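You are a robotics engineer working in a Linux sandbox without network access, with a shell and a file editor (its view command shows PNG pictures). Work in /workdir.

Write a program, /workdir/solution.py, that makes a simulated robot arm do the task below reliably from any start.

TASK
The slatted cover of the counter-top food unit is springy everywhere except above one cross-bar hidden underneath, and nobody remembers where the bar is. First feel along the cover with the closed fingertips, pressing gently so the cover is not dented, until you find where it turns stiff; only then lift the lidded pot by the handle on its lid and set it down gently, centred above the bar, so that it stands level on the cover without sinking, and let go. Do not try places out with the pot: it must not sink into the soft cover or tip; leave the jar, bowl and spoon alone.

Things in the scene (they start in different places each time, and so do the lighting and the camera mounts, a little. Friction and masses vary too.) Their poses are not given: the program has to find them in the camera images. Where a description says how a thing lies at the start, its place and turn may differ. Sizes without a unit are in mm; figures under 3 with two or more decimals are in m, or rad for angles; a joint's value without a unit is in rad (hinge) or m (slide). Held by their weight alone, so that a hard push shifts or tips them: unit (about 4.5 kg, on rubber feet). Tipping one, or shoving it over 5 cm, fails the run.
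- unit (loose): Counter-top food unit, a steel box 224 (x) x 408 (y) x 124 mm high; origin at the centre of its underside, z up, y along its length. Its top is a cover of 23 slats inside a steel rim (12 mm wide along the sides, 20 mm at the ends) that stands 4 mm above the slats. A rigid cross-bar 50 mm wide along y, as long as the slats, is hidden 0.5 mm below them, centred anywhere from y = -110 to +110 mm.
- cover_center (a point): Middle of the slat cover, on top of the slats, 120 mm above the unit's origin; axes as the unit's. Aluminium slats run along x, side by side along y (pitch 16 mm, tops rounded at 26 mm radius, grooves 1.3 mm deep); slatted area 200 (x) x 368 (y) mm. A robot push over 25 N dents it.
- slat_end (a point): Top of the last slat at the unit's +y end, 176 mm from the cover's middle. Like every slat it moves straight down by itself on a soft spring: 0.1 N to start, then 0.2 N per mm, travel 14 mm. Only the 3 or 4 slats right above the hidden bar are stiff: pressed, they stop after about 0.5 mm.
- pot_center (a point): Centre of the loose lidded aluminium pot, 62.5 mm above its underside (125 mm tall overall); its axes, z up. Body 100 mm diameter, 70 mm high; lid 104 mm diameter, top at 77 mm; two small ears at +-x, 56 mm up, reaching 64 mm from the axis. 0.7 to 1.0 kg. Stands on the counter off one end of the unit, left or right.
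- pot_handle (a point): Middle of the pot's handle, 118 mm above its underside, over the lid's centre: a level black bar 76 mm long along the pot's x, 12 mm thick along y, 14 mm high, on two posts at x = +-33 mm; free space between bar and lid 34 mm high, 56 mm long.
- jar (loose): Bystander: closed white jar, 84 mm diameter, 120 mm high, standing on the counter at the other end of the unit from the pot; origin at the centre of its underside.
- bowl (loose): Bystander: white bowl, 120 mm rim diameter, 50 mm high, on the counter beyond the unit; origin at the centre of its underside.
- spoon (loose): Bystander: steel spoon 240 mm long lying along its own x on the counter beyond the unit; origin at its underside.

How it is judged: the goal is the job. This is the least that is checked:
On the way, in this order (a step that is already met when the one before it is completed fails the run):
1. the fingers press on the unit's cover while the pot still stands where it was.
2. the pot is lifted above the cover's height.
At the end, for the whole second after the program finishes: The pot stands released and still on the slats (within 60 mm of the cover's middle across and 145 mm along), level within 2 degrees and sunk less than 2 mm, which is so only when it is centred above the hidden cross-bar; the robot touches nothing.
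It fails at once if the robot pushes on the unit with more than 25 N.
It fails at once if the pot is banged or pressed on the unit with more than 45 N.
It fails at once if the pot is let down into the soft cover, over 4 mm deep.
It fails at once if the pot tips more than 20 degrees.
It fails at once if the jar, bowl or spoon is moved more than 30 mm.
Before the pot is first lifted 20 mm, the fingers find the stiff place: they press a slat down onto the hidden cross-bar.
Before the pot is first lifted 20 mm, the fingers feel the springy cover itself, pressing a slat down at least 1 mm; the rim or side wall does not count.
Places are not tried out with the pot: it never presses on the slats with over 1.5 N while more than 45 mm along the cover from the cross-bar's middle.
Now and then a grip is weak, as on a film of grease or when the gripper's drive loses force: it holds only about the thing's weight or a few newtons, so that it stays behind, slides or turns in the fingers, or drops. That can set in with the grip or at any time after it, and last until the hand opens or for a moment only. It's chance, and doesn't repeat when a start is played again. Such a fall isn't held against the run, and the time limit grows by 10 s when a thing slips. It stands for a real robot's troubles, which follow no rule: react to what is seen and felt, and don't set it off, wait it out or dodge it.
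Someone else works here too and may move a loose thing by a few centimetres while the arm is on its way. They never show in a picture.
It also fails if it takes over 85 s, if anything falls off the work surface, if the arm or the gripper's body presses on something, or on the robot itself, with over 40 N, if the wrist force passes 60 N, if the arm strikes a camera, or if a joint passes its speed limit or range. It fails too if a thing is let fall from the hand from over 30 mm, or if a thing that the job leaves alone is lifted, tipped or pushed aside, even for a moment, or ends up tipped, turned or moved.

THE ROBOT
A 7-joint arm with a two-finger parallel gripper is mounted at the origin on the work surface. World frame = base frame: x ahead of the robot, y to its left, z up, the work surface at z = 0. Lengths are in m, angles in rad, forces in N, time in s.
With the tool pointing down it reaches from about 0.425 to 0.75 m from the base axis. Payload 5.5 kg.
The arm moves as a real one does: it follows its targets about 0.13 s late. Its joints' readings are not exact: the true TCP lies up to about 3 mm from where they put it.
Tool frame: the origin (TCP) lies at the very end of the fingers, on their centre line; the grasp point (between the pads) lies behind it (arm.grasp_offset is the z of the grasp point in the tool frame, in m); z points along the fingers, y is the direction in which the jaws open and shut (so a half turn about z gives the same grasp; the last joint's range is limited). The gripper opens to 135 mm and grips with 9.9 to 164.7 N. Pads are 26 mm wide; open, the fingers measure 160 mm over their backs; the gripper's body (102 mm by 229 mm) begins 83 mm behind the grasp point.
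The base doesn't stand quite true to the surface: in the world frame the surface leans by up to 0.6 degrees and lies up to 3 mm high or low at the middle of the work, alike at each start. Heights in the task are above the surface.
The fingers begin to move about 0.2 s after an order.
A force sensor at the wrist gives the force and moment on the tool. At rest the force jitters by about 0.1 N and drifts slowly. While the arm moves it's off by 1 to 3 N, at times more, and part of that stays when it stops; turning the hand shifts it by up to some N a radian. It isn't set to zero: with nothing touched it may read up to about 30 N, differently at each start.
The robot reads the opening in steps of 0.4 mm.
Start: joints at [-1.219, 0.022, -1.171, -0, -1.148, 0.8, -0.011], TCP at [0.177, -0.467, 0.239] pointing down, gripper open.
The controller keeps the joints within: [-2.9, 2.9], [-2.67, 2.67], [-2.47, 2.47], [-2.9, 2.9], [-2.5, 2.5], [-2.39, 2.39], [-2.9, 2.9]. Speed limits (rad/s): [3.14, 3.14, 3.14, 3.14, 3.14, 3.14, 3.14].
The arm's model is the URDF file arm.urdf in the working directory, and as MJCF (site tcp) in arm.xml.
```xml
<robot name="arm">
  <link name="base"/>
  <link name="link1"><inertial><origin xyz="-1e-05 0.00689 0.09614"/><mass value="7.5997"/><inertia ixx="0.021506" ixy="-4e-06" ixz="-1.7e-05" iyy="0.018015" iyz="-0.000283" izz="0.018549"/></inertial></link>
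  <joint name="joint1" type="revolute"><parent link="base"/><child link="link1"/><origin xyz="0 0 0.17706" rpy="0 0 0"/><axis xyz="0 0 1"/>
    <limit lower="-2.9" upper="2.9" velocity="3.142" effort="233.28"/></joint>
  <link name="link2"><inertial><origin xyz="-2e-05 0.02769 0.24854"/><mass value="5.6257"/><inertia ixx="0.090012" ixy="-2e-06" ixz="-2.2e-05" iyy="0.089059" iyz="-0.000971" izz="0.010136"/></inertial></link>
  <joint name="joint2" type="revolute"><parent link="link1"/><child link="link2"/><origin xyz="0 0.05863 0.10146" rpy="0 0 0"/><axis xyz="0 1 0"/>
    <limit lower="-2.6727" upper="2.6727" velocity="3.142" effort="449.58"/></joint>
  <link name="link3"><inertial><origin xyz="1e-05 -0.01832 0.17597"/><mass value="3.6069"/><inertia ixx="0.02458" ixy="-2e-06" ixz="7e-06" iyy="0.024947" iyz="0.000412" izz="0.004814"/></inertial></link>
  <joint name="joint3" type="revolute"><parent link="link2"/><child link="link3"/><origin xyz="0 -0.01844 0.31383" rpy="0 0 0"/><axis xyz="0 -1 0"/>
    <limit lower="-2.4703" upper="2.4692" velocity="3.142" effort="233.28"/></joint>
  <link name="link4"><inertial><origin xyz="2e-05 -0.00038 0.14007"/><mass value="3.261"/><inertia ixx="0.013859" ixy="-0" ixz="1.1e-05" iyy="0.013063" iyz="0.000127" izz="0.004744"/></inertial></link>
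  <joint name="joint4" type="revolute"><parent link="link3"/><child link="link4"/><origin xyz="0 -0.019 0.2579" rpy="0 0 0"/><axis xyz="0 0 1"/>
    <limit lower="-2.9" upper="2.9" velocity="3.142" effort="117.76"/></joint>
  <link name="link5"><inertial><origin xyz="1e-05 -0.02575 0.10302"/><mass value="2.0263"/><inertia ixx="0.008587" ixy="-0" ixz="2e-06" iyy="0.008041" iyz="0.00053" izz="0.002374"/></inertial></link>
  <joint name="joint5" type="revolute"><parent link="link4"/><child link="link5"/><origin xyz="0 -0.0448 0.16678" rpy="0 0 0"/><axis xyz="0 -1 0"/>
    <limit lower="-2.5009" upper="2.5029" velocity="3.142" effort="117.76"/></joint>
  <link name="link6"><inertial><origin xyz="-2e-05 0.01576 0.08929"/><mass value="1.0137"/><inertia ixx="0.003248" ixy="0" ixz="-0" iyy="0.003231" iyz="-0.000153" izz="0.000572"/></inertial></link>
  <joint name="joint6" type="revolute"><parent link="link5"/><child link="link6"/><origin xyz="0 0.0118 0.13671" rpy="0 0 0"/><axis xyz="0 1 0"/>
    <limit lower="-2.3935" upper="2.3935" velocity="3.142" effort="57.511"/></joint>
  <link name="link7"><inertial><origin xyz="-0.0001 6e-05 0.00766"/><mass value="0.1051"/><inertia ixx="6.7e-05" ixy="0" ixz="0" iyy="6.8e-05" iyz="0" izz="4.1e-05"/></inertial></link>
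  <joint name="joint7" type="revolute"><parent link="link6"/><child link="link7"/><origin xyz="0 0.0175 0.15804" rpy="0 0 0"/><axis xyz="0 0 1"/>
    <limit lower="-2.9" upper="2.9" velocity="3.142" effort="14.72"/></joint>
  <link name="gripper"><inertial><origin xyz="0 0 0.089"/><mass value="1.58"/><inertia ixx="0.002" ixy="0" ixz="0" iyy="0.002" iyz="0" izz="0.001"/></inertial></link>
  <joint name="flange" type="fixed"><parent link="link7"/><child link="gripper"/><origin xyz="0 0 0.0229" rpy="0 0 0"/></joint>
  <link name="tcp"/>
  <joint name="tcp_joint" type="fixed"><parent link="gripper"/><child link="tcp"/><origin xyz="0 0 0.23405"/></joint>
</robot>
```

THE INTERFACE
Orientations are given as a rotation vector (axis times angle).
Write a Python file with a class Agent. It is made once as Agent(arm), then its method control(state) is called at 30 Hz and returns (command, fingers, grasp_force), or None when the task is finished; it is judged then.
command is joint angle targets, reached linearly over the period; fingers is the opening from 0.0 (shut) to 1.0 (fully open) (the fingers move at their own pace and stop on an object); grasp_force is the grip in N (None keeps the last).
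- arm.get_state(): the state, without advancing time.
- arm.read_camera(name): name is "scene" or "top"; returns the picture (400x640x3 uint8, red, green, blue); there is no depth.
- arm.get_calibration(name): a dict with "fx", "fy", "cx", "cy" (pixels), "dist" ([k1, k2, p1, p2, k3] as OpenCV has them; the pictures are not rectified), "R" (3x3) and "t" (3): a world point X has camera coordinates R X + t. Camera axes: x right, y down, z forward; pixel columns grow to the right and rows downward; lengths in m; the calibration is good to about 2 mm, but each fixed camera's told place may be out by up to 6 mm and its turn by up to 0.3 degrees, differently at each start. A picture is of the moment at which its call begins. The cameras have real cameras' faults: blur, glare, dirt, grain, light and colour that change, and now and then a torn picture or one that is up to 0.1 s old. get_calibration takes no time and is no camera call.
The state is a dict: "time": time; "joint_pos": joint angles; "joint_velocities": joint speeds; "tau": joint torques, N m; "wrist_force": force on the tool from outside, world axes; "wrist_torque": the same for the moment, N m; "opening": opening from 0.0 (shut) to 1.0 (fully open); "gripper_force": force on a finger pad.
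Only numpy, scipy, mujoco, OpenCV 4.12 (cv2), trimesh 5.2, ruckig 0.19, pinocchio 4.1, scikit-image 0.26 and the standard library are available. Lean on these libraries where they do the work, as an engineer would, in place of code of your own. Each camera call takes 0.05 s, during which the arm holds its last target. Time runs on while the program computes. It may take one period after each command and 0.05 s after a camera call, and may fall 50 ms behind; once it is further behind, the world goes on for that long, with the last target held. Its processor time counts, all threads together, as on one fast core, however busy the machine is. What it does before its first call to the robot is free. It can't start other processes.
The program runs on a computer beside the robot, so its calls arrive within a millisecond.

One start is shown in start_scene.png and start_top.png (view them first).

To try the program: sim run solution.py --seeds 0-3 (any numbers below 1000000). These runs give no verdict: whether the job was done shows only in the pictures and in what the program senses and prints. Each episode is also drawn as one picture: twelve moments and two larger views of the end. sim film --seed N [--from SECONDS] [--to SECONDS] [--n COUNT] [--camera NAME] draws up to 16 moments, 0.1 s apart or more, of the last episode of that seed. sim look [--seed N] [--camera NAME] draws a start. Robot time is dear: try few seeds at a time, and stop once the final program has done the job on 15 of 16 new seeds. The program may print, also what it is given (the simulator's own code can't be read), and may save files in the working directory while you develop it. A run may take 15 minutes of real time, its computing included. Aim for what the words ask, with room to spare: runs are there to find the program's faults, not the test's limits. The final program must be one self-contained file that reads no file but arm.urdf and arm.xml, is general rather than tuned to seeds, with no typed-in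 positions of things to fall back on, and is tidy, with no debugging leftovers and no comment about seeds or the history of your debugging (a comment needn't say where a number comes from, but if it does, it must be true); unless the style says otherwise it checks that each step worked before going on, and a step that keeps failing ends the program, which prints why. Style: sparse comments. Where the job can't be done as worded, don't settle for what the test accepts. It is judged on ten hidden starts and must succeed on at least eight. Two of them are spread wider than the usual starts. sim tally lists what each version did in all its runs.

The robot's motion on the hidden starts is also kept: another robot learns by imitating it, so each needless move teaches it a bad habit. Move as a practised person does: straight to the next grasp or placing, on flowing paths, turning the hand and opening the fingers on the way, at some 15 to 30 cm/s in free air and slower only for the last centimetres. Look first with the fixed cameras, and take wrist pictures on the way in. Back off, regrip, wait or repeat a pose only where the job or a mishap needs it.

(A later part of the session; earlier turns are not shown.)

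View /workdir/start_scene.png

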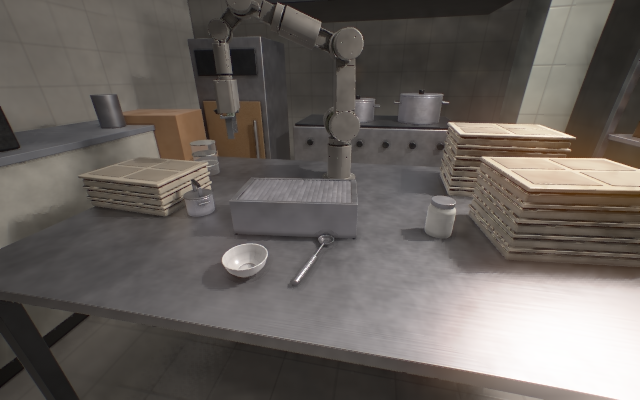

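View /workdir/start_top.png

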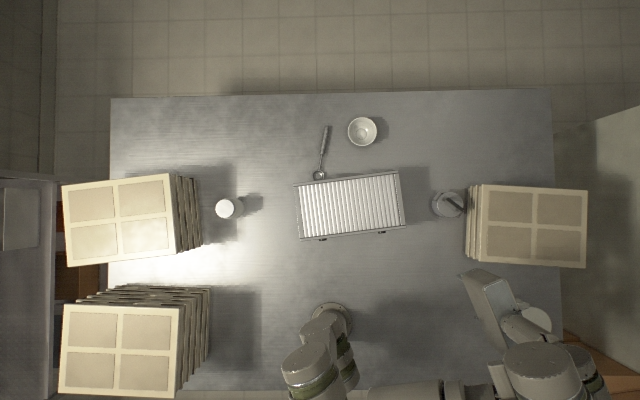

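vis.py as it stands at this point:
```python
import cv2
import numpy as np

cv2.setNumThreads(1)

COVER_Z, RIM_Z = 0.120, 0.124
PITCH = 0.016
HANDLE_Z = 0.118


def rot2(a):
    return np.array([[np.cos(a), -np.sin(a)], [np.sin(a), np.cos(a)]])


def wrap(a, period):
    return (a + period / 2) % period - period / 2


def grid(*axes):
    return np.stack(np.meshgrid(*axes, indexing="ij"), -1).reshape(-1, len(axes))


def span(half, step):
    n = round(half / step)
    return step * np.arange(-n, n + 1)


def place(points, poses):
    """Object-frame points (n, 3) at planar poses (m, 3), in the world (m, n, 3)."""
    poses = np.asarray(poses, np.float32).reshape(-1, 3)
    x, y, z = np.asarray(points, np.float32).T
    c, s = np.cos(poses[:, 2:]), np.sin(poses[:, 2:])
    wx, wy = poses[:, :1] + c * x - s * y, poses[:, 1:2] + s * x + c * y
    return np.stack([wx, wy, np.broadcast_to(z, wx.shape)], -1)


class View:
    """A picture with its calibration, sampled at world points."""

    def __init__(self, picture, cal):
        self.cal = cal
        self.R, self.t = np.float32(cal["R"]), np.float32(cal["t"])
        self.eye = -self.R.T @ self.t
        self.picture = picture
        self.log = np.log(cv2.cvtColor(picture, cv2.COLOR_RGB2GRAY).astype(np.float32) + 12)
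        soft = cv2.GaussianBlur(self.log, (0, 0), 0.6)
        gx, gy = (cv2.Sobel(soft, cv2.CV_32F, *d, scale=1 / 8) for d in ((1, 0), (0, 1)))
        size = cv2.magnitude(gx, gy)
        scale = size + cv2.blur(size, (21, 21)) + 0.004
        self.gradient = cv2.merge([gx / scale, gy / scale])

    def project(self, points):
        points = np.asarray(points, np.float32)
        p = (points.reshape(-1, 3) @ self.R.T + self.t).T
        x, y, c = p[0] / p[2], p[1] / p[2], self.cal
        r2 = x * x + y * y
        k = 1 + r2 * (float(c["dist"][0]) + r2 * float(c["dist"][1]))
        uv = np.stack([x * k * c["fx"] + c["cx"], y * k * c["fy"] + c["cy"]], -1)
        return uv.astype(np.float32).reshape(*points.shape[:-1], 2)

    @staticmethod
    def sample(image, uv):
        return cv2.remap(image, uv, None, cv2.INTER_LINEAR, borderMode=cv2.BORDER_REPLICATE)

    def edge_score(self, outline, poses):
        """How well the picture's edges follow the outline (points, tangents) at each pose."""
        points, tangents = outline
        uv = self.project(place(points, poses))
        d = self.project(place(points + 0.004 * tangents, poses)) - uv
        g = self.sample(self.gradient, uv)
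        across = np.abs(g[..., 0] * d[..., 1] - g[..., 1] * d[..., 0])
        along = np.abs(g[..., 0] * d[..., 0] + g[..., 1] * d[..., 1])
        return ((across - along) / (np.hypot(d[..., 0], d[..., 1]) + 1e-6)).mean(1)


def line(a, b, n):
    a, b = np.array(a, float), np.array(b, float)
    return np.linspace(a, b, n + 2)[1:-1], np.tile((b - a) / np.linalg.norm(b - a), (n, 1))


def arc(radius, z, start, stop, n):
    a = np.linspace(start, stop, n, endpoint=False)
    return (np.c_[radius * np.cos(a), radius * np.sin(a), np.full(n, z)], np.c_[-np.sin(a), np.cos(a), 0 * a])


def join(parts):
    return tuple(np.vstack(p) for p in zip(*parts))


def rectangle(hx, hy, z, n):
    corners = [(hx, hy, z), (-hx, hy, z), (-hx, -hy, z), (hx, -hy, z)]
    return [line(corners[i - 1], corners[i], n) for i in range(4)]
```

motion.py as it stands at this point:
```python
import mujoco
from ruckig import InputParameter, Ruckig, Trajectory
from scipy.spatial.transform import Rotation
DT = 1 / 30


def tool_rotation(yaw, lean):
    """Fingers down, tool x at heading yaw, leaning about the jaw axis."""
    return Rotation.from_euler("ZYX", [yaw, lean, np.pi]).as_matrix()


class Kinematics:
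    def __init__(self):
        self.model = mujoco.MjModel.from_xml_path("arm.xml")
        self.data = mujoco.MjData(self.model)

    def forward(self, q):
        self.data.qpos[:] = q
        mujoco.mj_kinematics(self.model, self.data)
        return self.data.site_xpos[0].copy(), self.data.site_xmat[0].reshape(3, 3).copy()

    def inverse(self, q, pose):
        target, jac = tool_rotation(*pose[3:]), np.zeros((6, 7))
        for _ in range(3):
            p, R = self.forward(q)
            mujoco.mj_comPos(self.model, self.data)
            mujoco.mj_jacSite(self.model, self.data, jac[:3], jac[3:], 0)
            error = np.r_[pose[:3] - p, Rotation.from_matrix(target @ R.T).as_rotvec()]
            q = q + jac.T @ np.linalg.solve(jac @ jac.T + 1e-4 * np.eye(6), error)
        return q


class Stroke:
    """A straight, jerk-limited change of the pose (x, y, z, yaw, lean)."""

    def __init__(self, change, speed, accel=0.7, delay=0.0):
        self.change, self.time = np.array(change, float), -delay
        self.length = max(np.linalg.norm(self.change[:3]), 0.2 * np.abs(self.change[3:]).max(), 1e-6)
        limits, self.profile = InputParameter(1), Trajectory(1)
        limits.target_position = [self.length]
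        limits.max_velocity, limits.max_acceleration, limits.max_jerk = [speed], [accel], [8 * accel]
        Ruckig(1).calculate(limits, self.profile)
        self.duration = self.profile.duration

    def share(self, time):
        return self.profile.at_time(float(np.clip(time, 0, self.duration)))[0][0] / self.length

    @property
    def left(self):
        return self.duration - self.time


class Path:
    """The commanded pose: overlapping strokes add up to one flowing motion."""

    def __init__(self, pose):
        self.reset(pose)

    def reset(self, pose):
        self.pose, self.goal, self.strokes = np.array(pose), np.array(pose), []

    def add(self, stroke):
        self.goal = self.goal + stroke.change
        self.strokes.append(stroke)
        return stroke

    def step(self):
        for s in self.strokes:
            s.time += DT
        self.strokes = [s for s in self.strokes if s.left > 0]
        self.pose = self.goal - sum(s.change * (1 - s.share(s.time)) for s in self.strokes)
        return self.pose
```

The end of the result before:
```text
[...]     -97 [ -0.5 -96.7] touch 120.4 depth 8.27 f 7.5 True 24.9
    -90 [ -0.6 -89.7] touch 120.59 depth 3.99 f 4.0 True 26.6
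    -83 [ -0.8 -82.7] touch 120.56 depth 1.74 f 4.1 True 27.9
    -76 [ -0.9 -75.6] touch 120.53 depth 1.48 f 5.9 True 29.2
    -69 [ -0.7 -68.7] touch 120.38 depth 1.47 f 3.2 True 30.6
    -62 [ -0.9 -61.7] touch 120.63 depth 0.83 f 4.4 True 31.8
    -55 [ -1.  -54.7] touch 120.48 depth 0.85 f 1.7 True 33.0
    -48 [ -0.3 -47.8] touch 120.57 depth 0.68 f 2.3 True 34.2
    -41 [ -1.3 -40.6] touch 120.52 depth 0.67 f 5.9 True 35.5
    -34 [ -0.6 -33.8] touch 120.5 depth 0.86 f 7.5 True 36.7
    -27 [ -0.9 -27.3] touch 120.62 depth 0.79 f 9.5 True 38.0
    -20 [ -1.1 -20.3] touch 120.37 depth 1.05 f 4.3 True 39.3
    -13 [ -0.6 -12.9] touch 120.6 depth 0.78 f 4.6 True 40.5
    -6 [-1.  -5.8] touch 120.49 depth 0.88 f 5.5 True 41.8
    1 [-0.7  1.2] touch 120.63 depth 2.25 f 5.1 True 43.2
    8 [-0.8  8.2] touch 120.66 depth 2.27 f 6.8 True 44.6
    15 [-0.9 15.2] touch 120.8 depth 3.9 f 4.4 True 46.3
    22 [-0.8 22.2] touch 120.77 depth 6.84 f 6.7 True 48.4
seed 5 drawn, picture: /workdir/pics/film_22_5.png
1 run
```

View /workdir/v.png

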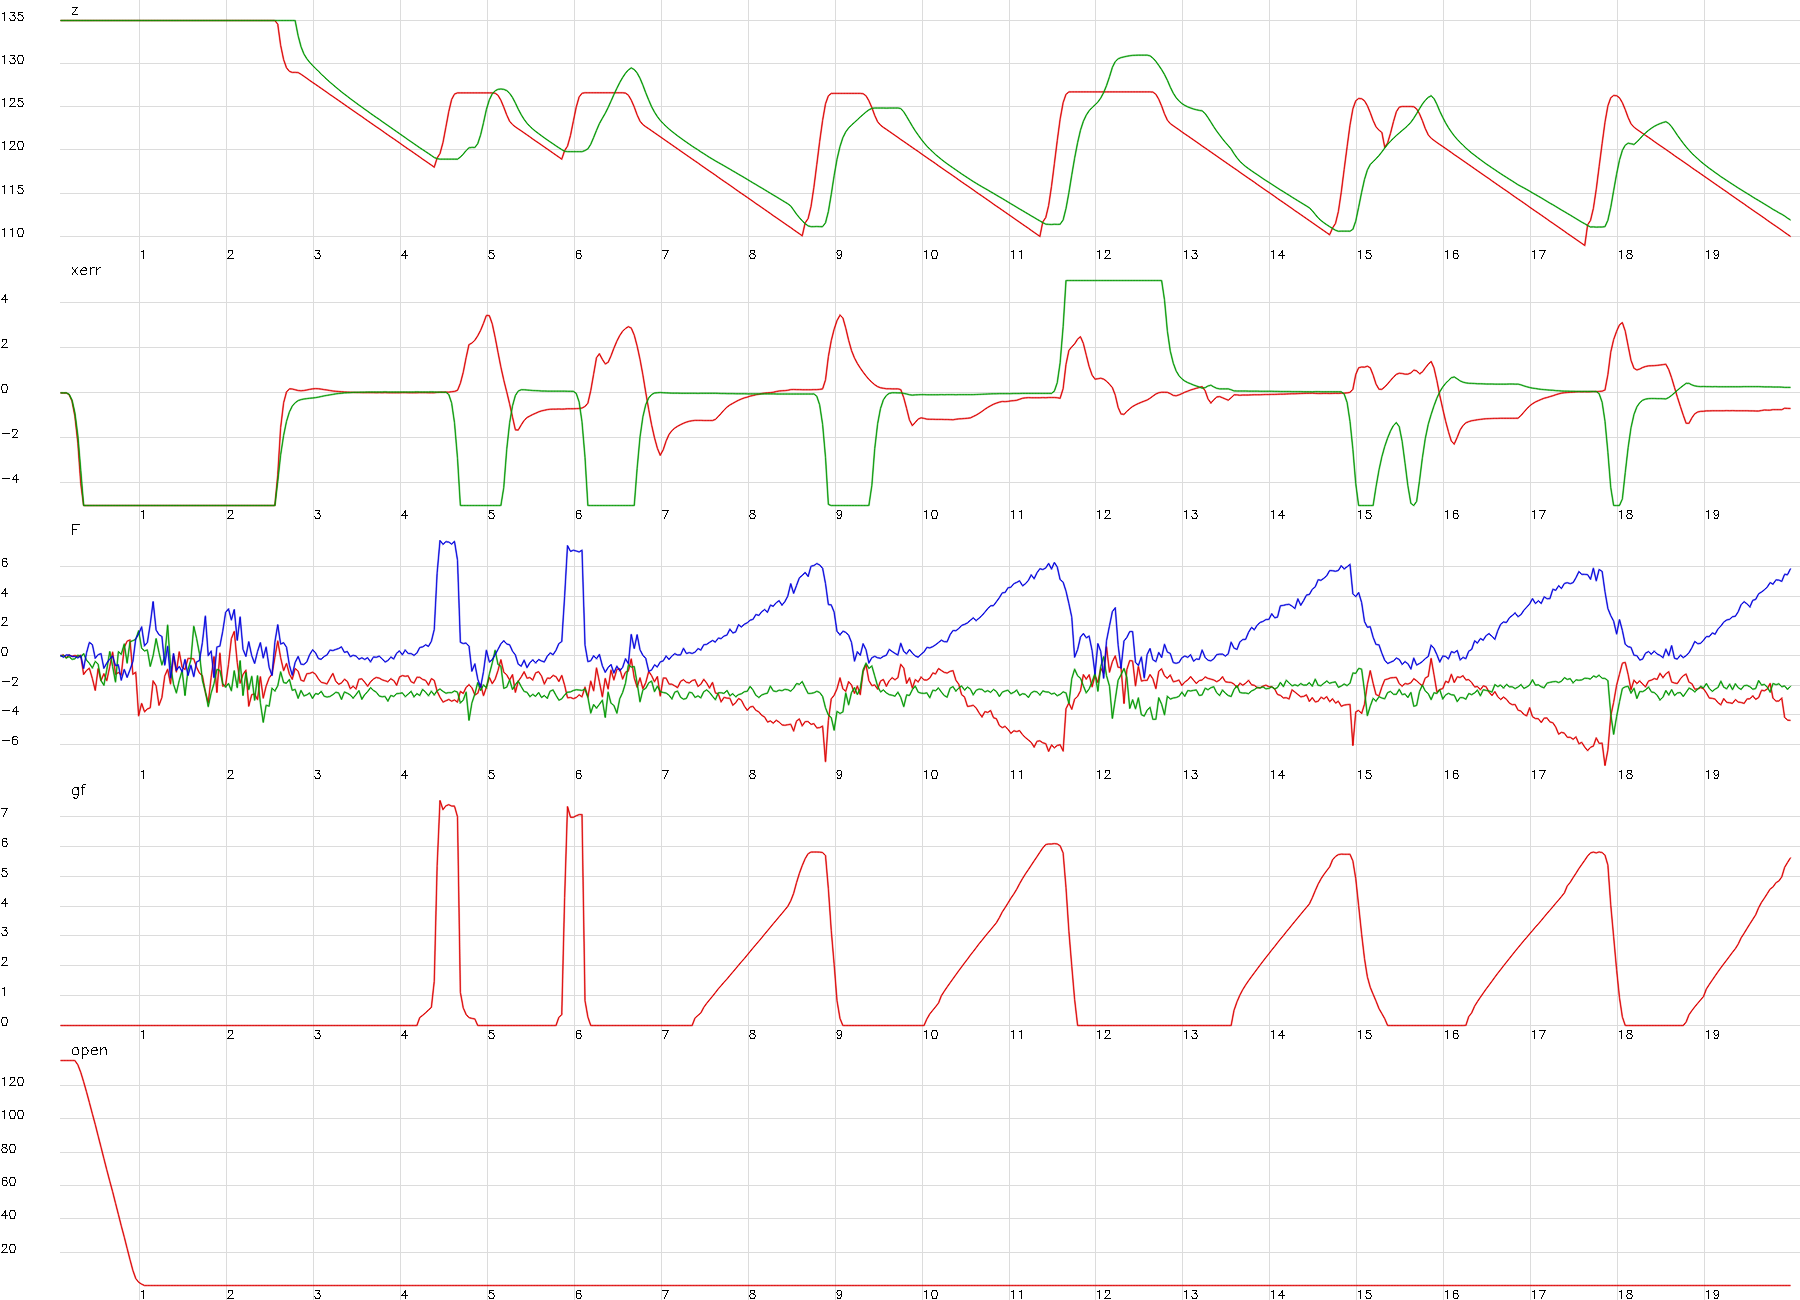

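```bash
cd /workdir; cat > solution.py <<'E'
"""Feel for the cross-bar under the slatted cover, then stand the pot above it."""
import cv2
import mujoco
import numpy as np
from ruckig import InputParameter, Ruckig, Trajectory
from scipy.spatial.transform import Rotation
from skimage.feature import peak_local_max

cv2.setNumThreads(1)

DT = 1 / 30
COVER_Z, RIM_Z, UNIT_HALF = 0.120, 0.124, np.array([0.112, 0.204])
PITCH, SLAT_RADIUS, BAR_HALF = 0.016, 0.026, 0.025
HANDLE_Z, HANDLE_LENGTH, HANDLE_WIDTH = 0.118, 0.076, 0.012
FULL_OPENING, REACH = 0.135, 0.72
SPEED, CREEP = 0.28, 0.007
PRESS_DEPTH, GRIP = 0.007, 80.0
UP = np.array([0, 0, 1.0, 0, 0])


class Failure(Exception):
    """The job cannot go on."""


class Mishap(Exception):
    """A grasp went wrong and can be tried again."""


# ---------------------------------------------------------------- geometry

def rot2(a):
    return np.array([[np.cos(a), -np.sin(a)], [np.sin(a), np.cos(a)]])


def half_turn(a):
    return (a + np.pi / 2) % np.pi - np.pi / 2


def span(half, step):
    n = round(half / step)
    return step * np.arange(-n, n + 1)


def grid(*axes):
    return np.stack(np.meshgrid(*axes, indexing="ij"), -1).reshape(-1, len(axes))


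def place(points, poses):
    """Object-frame points (n, 3) at planar poses (m, 3), in the world (m, n, 3)."""
    poses = np.asarray(poses, np.float32).reshape(-1, 3)
    x, y, z = np.asarray(points, np.float32).T
    c, s = np.cos(poses[:, 2:]), np.sin(poses[:, 2:])
    wx, wy = poses[:, :1] + c * x - s * y, poses[:, 1:2] + s * x + c * y
    return np.stack([wx, wy, np.broadcast_to(z, wx.shape)], -1)


def local(pose, xy):
    return (xy - pose[:2]) @ rot2(pose[2])


def unit_gap(unit, xy):
    """Level distance from the unit's outline, zero above the unit."""
    return np.linalg.norm(np.maximum(np.abs(local(unit, xy)) - UNIT_HALF, 0), axis=-1)


def line(a, b, n):
    a, b = np.array(a, float), np.array(b, float)
    return np.linspace(a, b, n + 2)[1:-1], np.tile((b - a) / np.linalg.norm(b - a), (n, 1))


def arc(radius, z, start, stop, n):
    a = np.linspace(start, stop, n, endpoint=False)
    return np.c_[radius * np.cos(a), radius * np.sin(a), np.full(n, z)], np.c_[-np.sin(a), np.cos(a), 0 * a]


def rectangle(hx, hy, z, n):
    corners = [(hx, hy, z), (-hx, hy, z), (-hx, -hy, z), (hx, -hy, z)]
    return [line(corners[i - 1], corners[i], n) for i in range(4)]


def join(parts):
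    return tuple(np.vstack(p) for p in zip(*parts))


# ---------------------------------------------------------------- seeing

class View:
    """Pictures from one camera, merged, and sampled at world points."""

    def __init__(self, pictures, cal):
        self.cal = cal
        self.R, self.t = np.float32(cal["R"]), np.float32(cal["t"])
        self.eye = -self.R.T @ self.t
        self.picture = pictures[0]
        logs = [np.log(cv2.cvtColor(p, cv2.COLOR_RGB2GRAY).astype(np.float32) + 12) for p in pictures]
        self.log = logs[0] if len(logs) == 1 else np.median([a - cv2.blur(a, (61, 61)) for a in logs], 0)
        soft = cv2.GaussianBlur(self.log, (0, 0), 0.6)
        gx, gy = (cv2.Sobel(soft, cv2.CV_32F, *d, scale=1 / 8) for d in ((1, 0), (0, 1)))
        size = cv2.magnitude(gx, gy)
        scale = size + cv2.blur(size, (21, 21)) + 0.004
        self.gradient = cv2.merge([gx / scale, gy / scale])

    def project(self, points):
        points = np.asarray(points, np.float32)
        p = self.R @ points.reshape(-1, 3).T + self.t[:, None]
        x, y, c = p[0] / p[2], p[1] / p[2], self.cal
        r2 = x * x + y * y
        k = 1 + r2 * (float(c["dist"][0]) + r2 * float(c["dist"][1]))
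        uv = np.stack([x * k * c["fx"] + c["cx"], y * k * c["fy"] + c["cy"]], -1)
        return uv.astype(np.float32).reshape(*points.shape[:-1], 2)

    def sample(self, image, points):
        return cv2.remap(image, self.project(points), None, cv2.INTER_LINEAR, borderMode=cv2.BORDER_REPLICATE)

    def edge_score(self, outline, poses):
        """How well the picture's edges follow the outline (points, tangents) at each of some nearby poses."""
        points, tangents = outline
        middle = poses.mean(0)
        d = (self.project(place(points + 0.004 * tangents, middle)) - self.project(place(points, middle)))[0]
        dx, dy = d.T / np.linalg.norm(d, axis=1)
        gx, gy = cv2.split(self.sample(self.gradient, place(points, poses)))
        return (np.abs(gx * dy - gy * dx) - np.abs(gx * dx + gy * dy)).mean(1)


def plane(centre, half, step, z):
    xs, ys = centre[0] + span(half[0], step), centre[1] + span(half[1], step)
    return grid(xs, ys, [z]).reshape(len(xs), len(ys), 3)


WORK_CENTRE, WORK_HALF = (0.54, 0.0), (0.3, 0.6)
UNIT_FROM_ABOVE = join(rectangle(*UNIT_HALF, RIM_Z, 14) + rectangle(0.1, 0.184, 0.122, 14))
UNIT_FROM_FRONT = join(
    rectangle(*UNIT_HALF, RIM_Z, 12) + [line((0.112, -0.204, 0.004), (0.112, 0.204, 0.004), 12)]
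    + [line((0.112, y, 0.004), (0.112, y, RIM_Z), 12) for y in (-0.204, 0.204)])


def fit_unit(view, outline, pose, reach, turn):
    """The best pose within reach (x, y) and turn of the given one, and its score."""
    for axes in ((span(reach[0], 0.004), span(reach[1], 0.003), span(turn, 0.02)),
                 (span(0.003, 0.001), span(0.002, 0.001), span(0.012, 0.004))):
        poses = pose + grid(*axes)
        scores = view.edge_score(outline, poses)
        pose = poses[scores.argmax()]
    return pose, scores.max()


def find_unit(top):
    """The unit's pose, from the patch of stripes at the slats' pitch; None if there is none."""
    step = 0.003
    points = plane(WORK_CENTRE, WORK_HALF, step, COVER_Z)
    image = top.sample(top.log, points)
    image -= cv2.GaussianBlur(image, (0, 0), 2)
    image /= np.sqrt(cv2.GaussianBlur(image * image, (0, 0), 3)) + 0.01
    fx, fy = np.meshgrid(np.fft.fftfreq(512, step), np.fft.rfftfreq(512, step), indexing="ij")
    power = cv2.GaussianBlur(np.abs(np.fft.rfft2(image, (512, 512))) ** 2, (0, 0), 1)
    peak = (power * (np.abs(np.hypot(fx, fy) * PITCH - 1) < 0.04)).argmax()
    wave = np.array([fx.flat[peak], fy.flat[peak]])
    yaw = np.arctan2(-wave[0], wave[1])
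    phase = 2 * np.pi * points[..., :2] @ wave
    stripes = np.hypot(*(cv2.GaussianBlur(np.float32(image * f(phase)), (0, 0), 3) for f in (np.cos, np.sin)))
    cover = (np.abs(plane((0, 0), (0.21, 0.21), step, 0)[..., :2] @ rot2(yaw)) < (0.1, 0.184)).all(-1)
    match = cv2.filter2D(stripes, -1, np.float32(cover / cover.sum()), borderType=cv2.BORDER_CONSTANT)
    if match.max() < 0.2:
        return None
    rough = np.r_[points.reshape(-1, 3)[match.argmax(), :2], yaw]
    return fit_unit(top, UNIT_FROM_ABOVE, rough, (0.008, 0.009), 0.02)[0]


def pot_outline(view, near, base):
    """The pot's round edges as this camera sees them; they do not depend on its turn."""
    look = view.eye[:2] - near[:2]
    a = np.arctan2(look[1], look[0])
    parts = [arc(0.052, base + 0.075, 0, 2 * np.pi, 28), arc(0.049, base + 0.002, a - 1.2, a + 1.2, 10)]
    if view.eye[2] < np.linalg.norm(look):
        for side in (a - np.pi / 2, a + np.pi / 2):
            x, y = 0.05 * np.cos(side), 0.05 * np.sin(side)
            parts.append(line((x, y, base), (x, y, base + 0.07), 8))
    return join(parts)


def handle_score(view, poses, base):
    """How much darker than both its sides the handle is at each pose."""
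    bar = place([(x, 0, base + HANDLE_Z) for x in np.linspace(-0.033, 0.033, 9)], poses)
    side = np.cross(bar[:, -1] - bar[:, 0], view.eye - bar[:, 4])
    side /= np.linalg.norm(side, axis=1, keepdims=True)
    half = 0.006 * np.hypot(side[:, :1], side[:, 1:2]) + 0.007 * np.abs(side[:, 2:])
    dark_a, dark_b, a, b = (view.sample(view.log, bar + (side * offset)[:, None])
                            for offset in (0.4 * half, -0.4 * half, half + 0.004, -half - 0.004))
    a, b = (np.tanh((flank - (dark_a + dark_b) / 2) / 0.3) for flank in (a, b))
    return (0.5 * np.minimum(a, b) + 0.25 * (a + b)).mean(1)


def fit_pot(view, pose, base, reach, turn):
    """The best pose within reach (x, y) and turn of the given one, and its score."""
    outline = pot_outline(view, pose, base)
    for xs, ys, yaws in ((span(reach[0], 0.003), span(reach[1], 0.003), span(turn, 0.13)),
                         (span(0.003, 0.001), span(0.003, 0.001), span(0.1, 0.025))):
        spots = pose * (1, 1, 0) + grid(xs, ys, [0])
        edges = view.edge_score(outline, spots)
        best = np.argsort(-edges)[:120]
        poses = (spots[best, None] + np.outer(pose[2] + yaws, (0, 0, 1))).reshape(-1, 3)
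        scores = np.repeat(edges[best], len(yaws)) + 0.5 * handle_score(view, poses, base)
        pose = poses[scores.argmax()]
    return pose, scores.max()


def pot_sightings(top, scene, centre, half, base):
    """Pot-like things standing at height base: (score, pose seen from the top, pose seen from the front)."""
    spots = plane(centre, half, 0.004, 0)
    maps = [view.edge_score(pot_outline(view, np.array(centre), base), spots.reshape(-1, 3)).reshape(spots.shape[:2])
            for view in (top, scene)]
    # The two cameras' calibrations disagree by some millimetres, most along the front camera's line of sight.
    joint = maps[0] + cv2.dilate(maps[1], np.ones((11, 7)))
    for peak in peak_local_max(joint, 4, num_peaks=6, exclude_border=False):
        above, a = fit_pot(top, spots[tuple(peak)], base, (0.006, 0.006), np.pi / 2)
        front, b = fit_pot(scene, above, base, (0.024, 0.015), 0.13)
        yield a + b, above, front


def find_clutter(top, near):
    """Places on the counter around near that are taken by coloured things such as tray stacks."""
    points = plane(near, (0.2, 0.2), 0.005, 0)
    colour = np.log(cv2.GaussianBlur(np.float32(top.sample(top.picture, points)), (0, 0), 1.5) + 5)
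    yellow = colour @ (1, 1, -2)
    taken = np.uint8(yellow > np.percentile(yellow, 40) + 0.15)
    return points[cv2.morphologyEx(taken, cv2.MORPH_OPEN, np.ones((9, 9))) > 0][:, :2]


# ---------------------------------------------------------------- feeling

class BarBelief:
    """Where along the cover the bar may be, given how deep each press went before it turned stiff.

    The slats are round, so beside the bar that depth grows gradually and tells the distance to it.
    The slats' offset from where the camera puts them and the fingertips' width are found along the way.
    """

    def __init__(self):
        self.bar, self.offset, self.tip = grid(span(0.124, 0.001), np.arange(0, PITCH, 0.002), (0.009, 0.011, 0.013)).T
        self.weight = np.full(len(self.bar), 1 / len(self.bar))
        self.spots = span(0.152, 0.004)
        self.outcomes = [np.int32(np.round(self.depth(y) / 0.0015 - 0.1)) for y in self.spots]
        self.presses = []

    def depth(self, y):
        def sag(d):
            return SLAT_RADIUS - np.sqrt(SLAT_RADIUS ** 2 - np.clip(d, 0, SLAT_RADIUS) ** 2)

        slats = self.offset + PITCH * (np.round((y - self.offset) / PITCH) + np.arange(-2, 3)[:, None])
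        depths = 0.0008 + sag(np.abs(slats - self.bar) - BAR_HALF) + sag(np.abs(slats - y) - self.tip)
        return np.minimum(depths.min(0), PRESS_DEPTH)

    def update(self, y, depth):
        self.presses.append((y, depth))
        miss = (self.depth(y) - min(depth, PRESS_DEPTH)) / (0.0003 + 0.07 * depth)
        self.weight *= np.exp(-0.5 * miss ** 2) + 1e-4
        self.weight /= self.weight.sum()

    @property
    def centre(self):
        return self.weight @ self.bar

    def next_spot(self, here):
        """The most telling place to press next; None once the bar has been located and pressed."""
        if self.weight @ (self.bar - self.centre) ** 2 < 0.0025 ** 2:
            on_bar = any(abs(y - self.centre) < 0.035 and depth < 0.002 for y, depth in self.presses)
            return None if on_bar else self.centre
        chances = [np.bincount(outcome, self.weight) + 1e-12 for outcome in self.outcomes]
        entropy = np.array([-p @ np.log(p) for p in chances])
        return self.spots[np.argmax(entropy - 0.7 * np.abs(self.spots - here))]


# ---------------------------------------------------------------- moving

def tool_rotation(yaw, lean):
    """Fingers down, tool x at heading yaw, leaning about the jaw axis."""
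    return Rotation.from_euler("ZYX", [yaw, lean, np.pi]).as_matrix()


class Kinematics:
    def __init__(self):
        self.model = mujoco.MjModel.from_xml_path("arm.xml")
        self.data = mujoco.MjData(self.model)

    def forward(self, q):
        self.data.qpos[:] = q
        mujoco.mj_kinematics(self.model, self.data)
        return self.data.site_xpos[0].copy(), self.data.site_xmat[0].reshape(3, 3).copy()

    def follow(self, start, pose):
        """Joint angles for the pose, at most one period's travel away from start."""
        q, target, jac = start, tool_rotation(*pose[3:]), np.zeros((6, 7))
        for _ in range(3):
            p, R = self.forward(q)
            mujoco.mj_comPos(self.model, self.data)
            mujoco.mj_jacSite(self.model, self.data, jac[:3], jac[3:], 0)
            error = np.r_[pose[:3] - p, Rotation.from_matrix(target @ R.T).as_rotvec()]
            q = q + jac.T @ np.linalg.solve(jac @ jac.T + 3e-4 * np.eye(6), error)
        q = start + (q - start) / max(1, np.abs(q - start).max() / (2.4 * DT))
        return np.clip(q, *(0.98 * self.model.jnt_range.T))


class Stroke:
    """A straight, jerk-limited change of the pose (x, y, z, yaw, lean), starting after a delay."""

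    def __init__(self, change, speed=SPEED, accel=0.7, delay=0.0):
        self.change, self.time = np.array(change, float), -delay
        self.length = max(np.linalg.norm(self.change[:3]), 0.2 * np.abs(self.change[3:]).max(), 1e-6)
        limits, self.profile = InputParameter(1), Trajectory(1)
        limits.target_position = [self.length]
        limits.max_velocity, limits.max_acceleration, limits.max_jerk = [speed], [accel], [8 * accel]
        Ruckig(1).calculate(limits, self.profile)
        self.duration = self.profile.duration

    def rest(self, ahead=0.0):
        time = float(np.clip(self.time + ahead, 0, self.duration))
        return self.change * (1 - self.profile.at_time(time)[0][0] / self.length)

    @property
    def left(self):
        return self.duration - self.time

    def ending_in(self, time):
        self.time = min(0.0, self.duration - time)
        return self


class Path:
    """The commanded pose: overlapping strokes add up to one flowing motion."""

    def __init__(self, pose):
        self.reset(pose)

    def reset(self, pose):
        self.pose, self.goal, self.strokes = np.array(pose), np.array(pose), []
        self.velocity = np.zeros(5)

    def add(self, stroke):
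        self.goal = self.goal + stroke.change
        self.strokes.append(stroke)
        return stroke

    def level_to(self, pose):
        """The change that takes the goal over the pose without a change of height."""
        return (pose - self.goal) * (1 - UP)

    def height_to(self, z):
        return UP * (z - self.goal[2])

    def brake(self):
        velocity = self.velocity
        self.reset(self.pose)
        self.velocity = velocity
        for share in np.linspace(1, 0, 2 + int(np.linalg.norm(velocity[:3]) / 0.05))[1:]:
            self.goal = self.goal + share * velocity * DT
            yield

    def step(self):
        for stroke in self.strokes:
            stroke.time += DT
        self.strokes = [stroke for stroke in self.strokes if stroke.left > 0]
        pose = self.goal - sum(stroke.rest() for stroke in self.strokes)
        self.velocity, self.pose = (pose - self.pose) / DT, pose
        return pose


def until(stroke, left=0.0):
    while stroke.left > left:
        yield


def pause(time):
    for _ in range(round(time / DT)):
        yield


# ---------------------------------------------------------------- the job

class Agent:
    def __init__(self, arm):
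        self.kinematics, self.belief = Kinematics(), BarBelief()
        self.arm = arm
        self.state = arm.get_state()
        self.q = np.array(self.state["joint_pos"])
        self.tcp, R = self.kinematics.forward(self.q)
        self.path = Path(np.r_[self.tcp, np.arctan2(R[1, 0], R[0, 0]) % (2 * np.pi), 0])
        self.opening = FULL_OPENING
        self.forces = []
        self.cover_z = None
        self.job = self.run()

    def control(self, state):
        self.state = state
        self.tcp = self.kinematics.forward(state["joint_pos"])[0]
        self.forces.append(np.array(state["wrist_force"]))
        try:
            next(self.job)
        except StopIteration:
            return None
        except Failure as failure:
            print(f"Giving up: {failure}")
            return None
        self.q = self.kinematics.follow(self.q, self.path.step())
        return self.q, self.opening / FULL_OPENING, GRIP

    def run(self):
        self.survey()
        yield from self.feel_for_bar()
        for _ in range(5):
            try:
                yield from self.grasp()
                yield from self.carry()
                yield from self.set_down()
                yield from self.release()
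                print("The pot stands above the bar.")
                return
            except Mishap as mishap:
                print(f"{self.state['time']:.1f} s: {mishap}")
                yield from self.recover()
        raise Failure("the pot could not be brought onto the bar in five tries")

    # -- sensing

    def look(self, camera, count=1):
        return View([self.arm.read_camera(camera) for _ in range(count)], self.arm.get_calibration(camera))

    @property
    def gap(self):
        return self.state["opening"] * FULL_OPENING

    def push_up(self, count=1, ago=0):
        """The wrist's upward force (not zeroed): median of count readings that ended ago periods back."""
        end = len(self.forces) - ago
        return np.median([force[2] for force in self.forces[max(end - count, 0):end]])

    def survey(self):
        for _ in range(3):
            top, scene = self.look("top", 3), self.look("scene", 3)
            self.unit = find_unit(top)
            if self.unit is None:
                continue
            self.unit_in_scene = fit_unit(scene, UNIT_FROM_FRONT, self.unit, (0.024, 0.018), 0.02)[0]
            ends = [self.unit[:2] + rot2(self.unit[2]) @ (0, y) for y in (-0.44, 0.44)]
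            if self.locate_pot(top, scene, [(end, (0.28, 0.22), 0.0) for end in ends]):
                return
        raise Failure("the unit is not to be seen" if self.unit is None else "the pot is not to be seen")

    def locate_pot(self, top, scene, regions):
        sightings = [(*sighting, base) for centre, half, base in regions
                     for sighting in pot_sightings(top, scene, centre, half, base)
                     if (unit_gap(self.unit, sighting[1][:2]) == 0) == (base > 0)]
        if not sightings or max(s[0] for s in sightings) < 0.8:
            return False
        _, above, self.pot_in_scene, self.pot_base = max(sightings, key=lambda s: s[0])
        self.pot = above + (self.pot_in_scene - above) * (0.15, 0.5, 0)
        self.clutter = find_clutter(top, self.pot)
        return True

    def shift_seen(self, fit, pose):
        """How a thing has moved since the front camera saw it at pose; None unless two pictures agree that it has."""
        found = []
        for _ in range(2):
            scene = self.look("scene")
            best, score = fit(scene, pose, (0.06, 0.06), 1)
            if np.linalg.norm((best - pose)[:2]) < 0.007 or score < fit(scene, pose, (0.004, 0.003), 0)[1] + 0.08:
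                return None
            found.append(best)
        return np.mean(found, 0) - pose if np.linalg.norm((found[0] - found[1])[:2]) < 0.012 else None

    def unit_moved(self):
        shift = self.shift_seen(lambda view, pose, reach, turn: fit_unit(view, UNIT_FROM_FRONT, pose, reach, 0.08 * turn),
                                self.unit_in_scene)
        if shift is not None:
            print(f"{self.state['time']:.1f} s: the unit has moved by {np.round(1000 * shift[:2])} mm")
            self.unit, self.unit_in_scene = self.unit + shift, self.unit_in_scene + shift
        return shift is not None

    def pot_moved(self):
        shift = self.shift_seen(lambda view, pose, reach, turn: fit_pot(view, pose, self.pot_base, reach, 0.52 * turn),
                                self.pot_in_scene)
        if shift is not None:
            print(f"{self.state['time']:.1f} s: the pot has moved by {np.round(1000 * shift[:2])} mm")
            self.pot, self.pot_in_scene = self.pot + shift, self.pot_in_scene + shift
        return shift is not None

    # -- feeling along the cover

    def over_cover(self, y):
        """The hand's pose at y along the cover, with the jaw axis along the cover too."""
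        axes = rot2(self.unit[2])
        across = np.clip(REACH - np.linalg.norm(self.unit[:2] + axes @ (0, y)), -0.04, 0)
        return np.r_[self.unit[:2] + axes @ (across, y), 0, np.pi + self.unit[2], 0]

    def feel_for_bar(self):
        self.opening = 0.0
        spot = self.belief.next_spot(local(self.unit, self.tcp[:2])[1])
        yield from self.approach_cover(spot)
        for _ in range(14):
            y, depth = yield from self.press()
            if not self.unit_moved():
                self.belief.update(y, depth)
            spot = self.belief.next_spot(y)
            yield from self.clear_cover()
            if spot is None:
                print(f"The bar is {1000 * self.belief.centre:+.0f} mm from the cover's middle.")
                return
            hop = self.path.add(Stroke(self.path.level_to(self.over_cover(spot))))
            yield from until(hop, 0.15)
            self.path.add(Stroke(self.path.height_to(self.cover_z + 0.003), 0.05))
            yield from until(hop, 0.05)
        raise Failure("no stiff place could be made out in the cover")

    def approach_cover(self, y):
        path = self.path
        over = path.add(Stroke(path.level_to(self.over_cover(y))))
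        down = path.add(Stroke(path.height_to(COVER_Z + 0.009), 0.13, 0.4).ending_in(over.left + 0.3))
        yield from until(down, 0.4)
        if self.unit_moved():
            down = path.add(Stroke(path.level_to(self.over_cover(y))))
        yield from until(down)
        if self.gap > 0.003:
            raise Failure("the fingers do not close")

    def press(self):
        """Press until the cover turns stiff or has clearly given way; returns the place and the depth."""
        path, touch, unloaded = self.path, None, self.push_up(8)
        path.add(Stroke(-0.03 * UP, CREEP))
        while True:
            yield
            force, z = 2 * self.state["gripper_force"], self.tcp[2]
            if touch is None and force > 0.05:
                touch = z + 0.0002
            depth = 0.0 if touch is None else touch - z
            if force > 1.0 + 750 * depth or depth > PRESS_DEPTH:
                break
            if self.push_up() > unloaded + 12 or (touch is None and z < COVER_Z - 0.012):
                raise Failure("the fingertips did not meet the cover where it was seen")
        self.cover_z = touch
        y = local(self.unit, self.tcp[:2])[1]
        self.stop_descent()
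        yield from until(path.add(Stroke(path.height_to(touch + 0.007), 0.1, 1.5)))
        return y, depth

    def stop_descent(self):
        """Drop the lead that the target has on the arm, so that a contact force stops growing."""
        self.path.reset(np.r_[self.path.pose[:2], self.tcp[2], self.path.pose[3:]])

    def clear_cover(self):
        for _ in range(15):
            if self.state["gripper_force"] < 0.4:
                return
            yield
        raise Failure("the fingertips do not come free of the cover")

    # -- moving the pot

    def choose_grasp(self):
        """The plainest hold on the handle that keeps the hand's body off the clutter: (pose, width)."""
        counter = self.cover_z - COVER_Z
        handle = np.r_[self.pot[:2], counter + self.pot_base + HANDLE_Z]
        body = grid(span(0.04, 0.02), span(0.115, 0.023), [-0.1])
        options = []
        for turn, width in ((0, HANDLE_WIDTH), (np.pi / 2, HANDLE_LENGTH)):
            yaw = np.pi + self.unit[2] + half_turn(self.pot[2] + turn - self.unit[2])
            for lean in (0, -0.15, 0.15, -0.3, 0.3):
                R = tool_rotation(yaw, lean)
                outline = (handle + body @ R.T)[:, None, :2]
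                room = np.linalg.norm(outline - self.clutter, axis=-1).min(initial=0.015)
                pose = np.r_[handle - self.arm.grasp_offset * R[:, 2], yaw, lean]
                options.append((100 * room - 0.3 * turn - abs(lean), pose, width))
        return max(options, key=lambda option: option[0])[1:]

    def grasp(self):
        path = self.path
        self.pot_moved()
        for _ in range(4):
            pose, self.width = self.choose_grasp()
            self.opening = self.width + 0.044
            path.add(Stroke(path.height_to(max(pose[2] + 0.065, path.goal[2])), 0.15))
            over = path.add(Stroke(path.level_to(pose), delay=0.1))
            yield from until(over, 0.25)
            down = path.add(Stroke(path.height_to(pose[2]), 0.1, 0.3))
            while path.pose[2] > pose[2] + 0.045:
                yield
            if not self.pot_moved():
                break
            yield from path.brake()
        else:
            raise Failure("the pot does not stay in one place")
        free = self.push_up(8)
        while down.left > 0.05:
            yield
            if self.push_up(2) > free + 10:
                self.stop_descent()
                raise Mishap("the fingers struck something on the way to the handle")
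        self.opening = 0.0
        yield from pause(0.25)
        self.unladen = self.push_up(4)
        for _ in range(25):
            yield
            if self.state["gripper_force"] > 0.7 * GRIP:
                break
        else:
            raise Mishap("the grip is weak" if self.gap > 0.005 else "the fingers missed the handle")
        yield from pause(0.1)
        if abs(self.gap - self.width) > 0.006:
            raise Mishap("the fingers did not close squarely on the handle")
        self.hang = pose[2] - (self.cover_z - COVER_Z + self.pot_base)

    def holding(self, motion):
        """Run a motion, watching that the pot stays in the hand."""
        for _ in motion:
            yield
            if self.gap < self.width - 0.006:
                raise Mishap("the pot slipped out of the fingers")

    def carry(self):
        path = self.path
        floor = self.cover_z + self.hang
        lift = path.add(Stroke(path.height_to(floor + 0.024), 0.22))
        over = Stroke(path.level_to(self.over_bar()), accel=0.6)
        # Start across as early as possible while passing well above the rim.
        times = np.arange(0, lift.duration, DT)
        low = times[[-lift.rest(t)[2] < -0.006 for t in times]]
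        for delay in np.arange(0.3, lift.duration, DT):
            over.time = -delay
            spots = np.array([(path.goal + over.change - over.rest(t))[:2] for t in low])
            if (unit_gap(self.unit, spots) > 0.08).all():
                break
        path.add(over)
        yield from self.holding(until(over, 0.15))
        path.add(Stroke(path.height_to(floor + 0.018), 0.05))
        if self.unit_moved():
            over = path.add(Stroke(path.level_to(self.over_bar())))
        yield from self.holding(until(over))
        if self.push_up(8) > self.unladen - 1.0:
            print("WEIGHT", self.push_up(8) - self.unladen)

    def over_bar(self):
        lean = self.path.goal[4]
        pose = self.over_cover(self.belief.centre) + (0, 0, 0, 0, lean)
        pose[:2] -= self.arm.grasp_offset * tool_rotation(pose[3], lean)[:2, 2]
        return pose

    def set_down(self):
        # The whole descent is slow enough for an early touch, in case the pot has slid down in the fingers.
        self.path.add(Stroke(-0.011 * UP, 0.013))
        creep = self.path.add(Stroke(-0.018 * UP, CREEP))
        yielding = 0
        for _ in self.holding(until(creep)):
            yield
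            support = self.push_up() - self.push_up(10, ago=10)
            if support > 5:
                self.stop_descent()
                return
            yielding = yielding + 1 if support > 2 else 0
            if yielding > 6:
                break
        self.stop_descent()
        yield from until(self.path.add(Stroke(0.02 * UP, 0.1)))
        raise Failure("the cover does not carry the pot where the bar was felt")

    def release(self):
        yield from self.let_go()
        yield from until(self.path.add(Stroke(0.07 * UP, 0.2)))
        yield from pause(0.15)

    def let_go(self):
        self.opening = self.width + 0.044
        for _ in range(45):
            yield
            if self.gap > self.width + 0.015:
                return
        raise Failure("the fingers do not open")

    def recover(self):
        yield from self.path.brake()
        raise Failure("todo")
E
cat > t4.py <<'E'
from solution import *
import time
t=time.time(); B=BarBelief(); print(time.time()-t)
rng=np.random.default_rng(0); E=[];N=[]
def true(y,c,off,tip):
    sag=lambda d:.026-np.sqrt(.026**2-np.clip(d,0,.026)**2)
    s=off+.016*np.arange(-13,14); return min((.0008+sag(abs(s-c)-.025)+sag(abs(s-y)-tip)).min()*rng.normal(1,.04)+rng.normal(0,.00015),.0071)
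for i in range(300):
    B.weight[:]=1/len(B.weight); B.presses=[]
    off=rng.normal(0,.005); c=rng.uniform(-.11,.11)+off; tip=rng.uniform(.01,.012); y=-.4
    while len(B.presses)<14:
        t=time.time(); y=B.next_spot(y); dt=time.time()-t
        if y is None: break
        B.update(y,true(y,c,off,tip))
    E.append(B.centre-c); N.append(len(B.presses))
    if i<14: print(round(c*1e3),round(E[-1]*1e3,1),[(round(y*1e3),round(float(d*1e3),1)) for y,d in B.presses])
print(np.std(E),np.abs(E).max(),np.bincount(N))
E
python t4.py
```

```text
0.03328061103820801
-50 0.7 [(-60, 0.7), (-16, 1.6), (0, 3.2), (-104, 5.2)]
79 0.4 [(-60, 7.1), (60, 0.7), (16, 7.1), (36, 1.7), (24, 5.5), (132, 4.2)]
102 2.4 [(-60, 7.1), (60, 1.2), (16, 7.1), (40, 7.1), (48, 7.0), (140, 1.0), (104, 1.1)]
-20 1.2 [(-60, 1.5), (-40, 1.1), (-80, 6.9), (-72, 5.8), (36, 5.6)]
67 -0.4 [(-60, 7.1), (60, 1.0), (16, 3.3), (116, 2.7)]
-23 -0.6 [(-60, 2.3), (-48, 0.7), (-72, 2.9), (32, 6.1)]
0 0.4 [(-60, 7.1), (60, 7.1), (72, 7.1), (48, 2.4), (-52, 3.5), (0, 0.8)]
-81 -0.8 [(-60, 0.7), (-16, 7.1), (-36, 1.6), (-24, 6.2), (-136, 4.0)]
47 -0.5 [(-60, 7.1), (60, 0.8), (16, 0.9), (-8, 4.6), (96, 2.7)]
108 0.5 [(-60, 7.1), (60, 4.5), (68, 1.6), (56, 4.5), (152, 1.7), (109, 1.0)]
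101 0.7 [(-60, 7.1), (60, 2.7), (72, 0.9), (52, 3.9), (152, 4.2)]
-30 -0.9 [(-60, 0.8), (-16, 0.7), (12, 1.1), (24, 5.6), (-84, 3.7)]
63 0.3 [(-60, 7.1), (60, 0.8), (16, 2.4), (8, 6.9), (120, 5.5)]
103 0.1 [(-60, 7.1), (60, 2.5), (72, 0.6), (52, 3.8), (152, 3.0)]
0.000894690872634874 0.002862958619423643 [  0   0   0   9  74 121  85   9   2]
```

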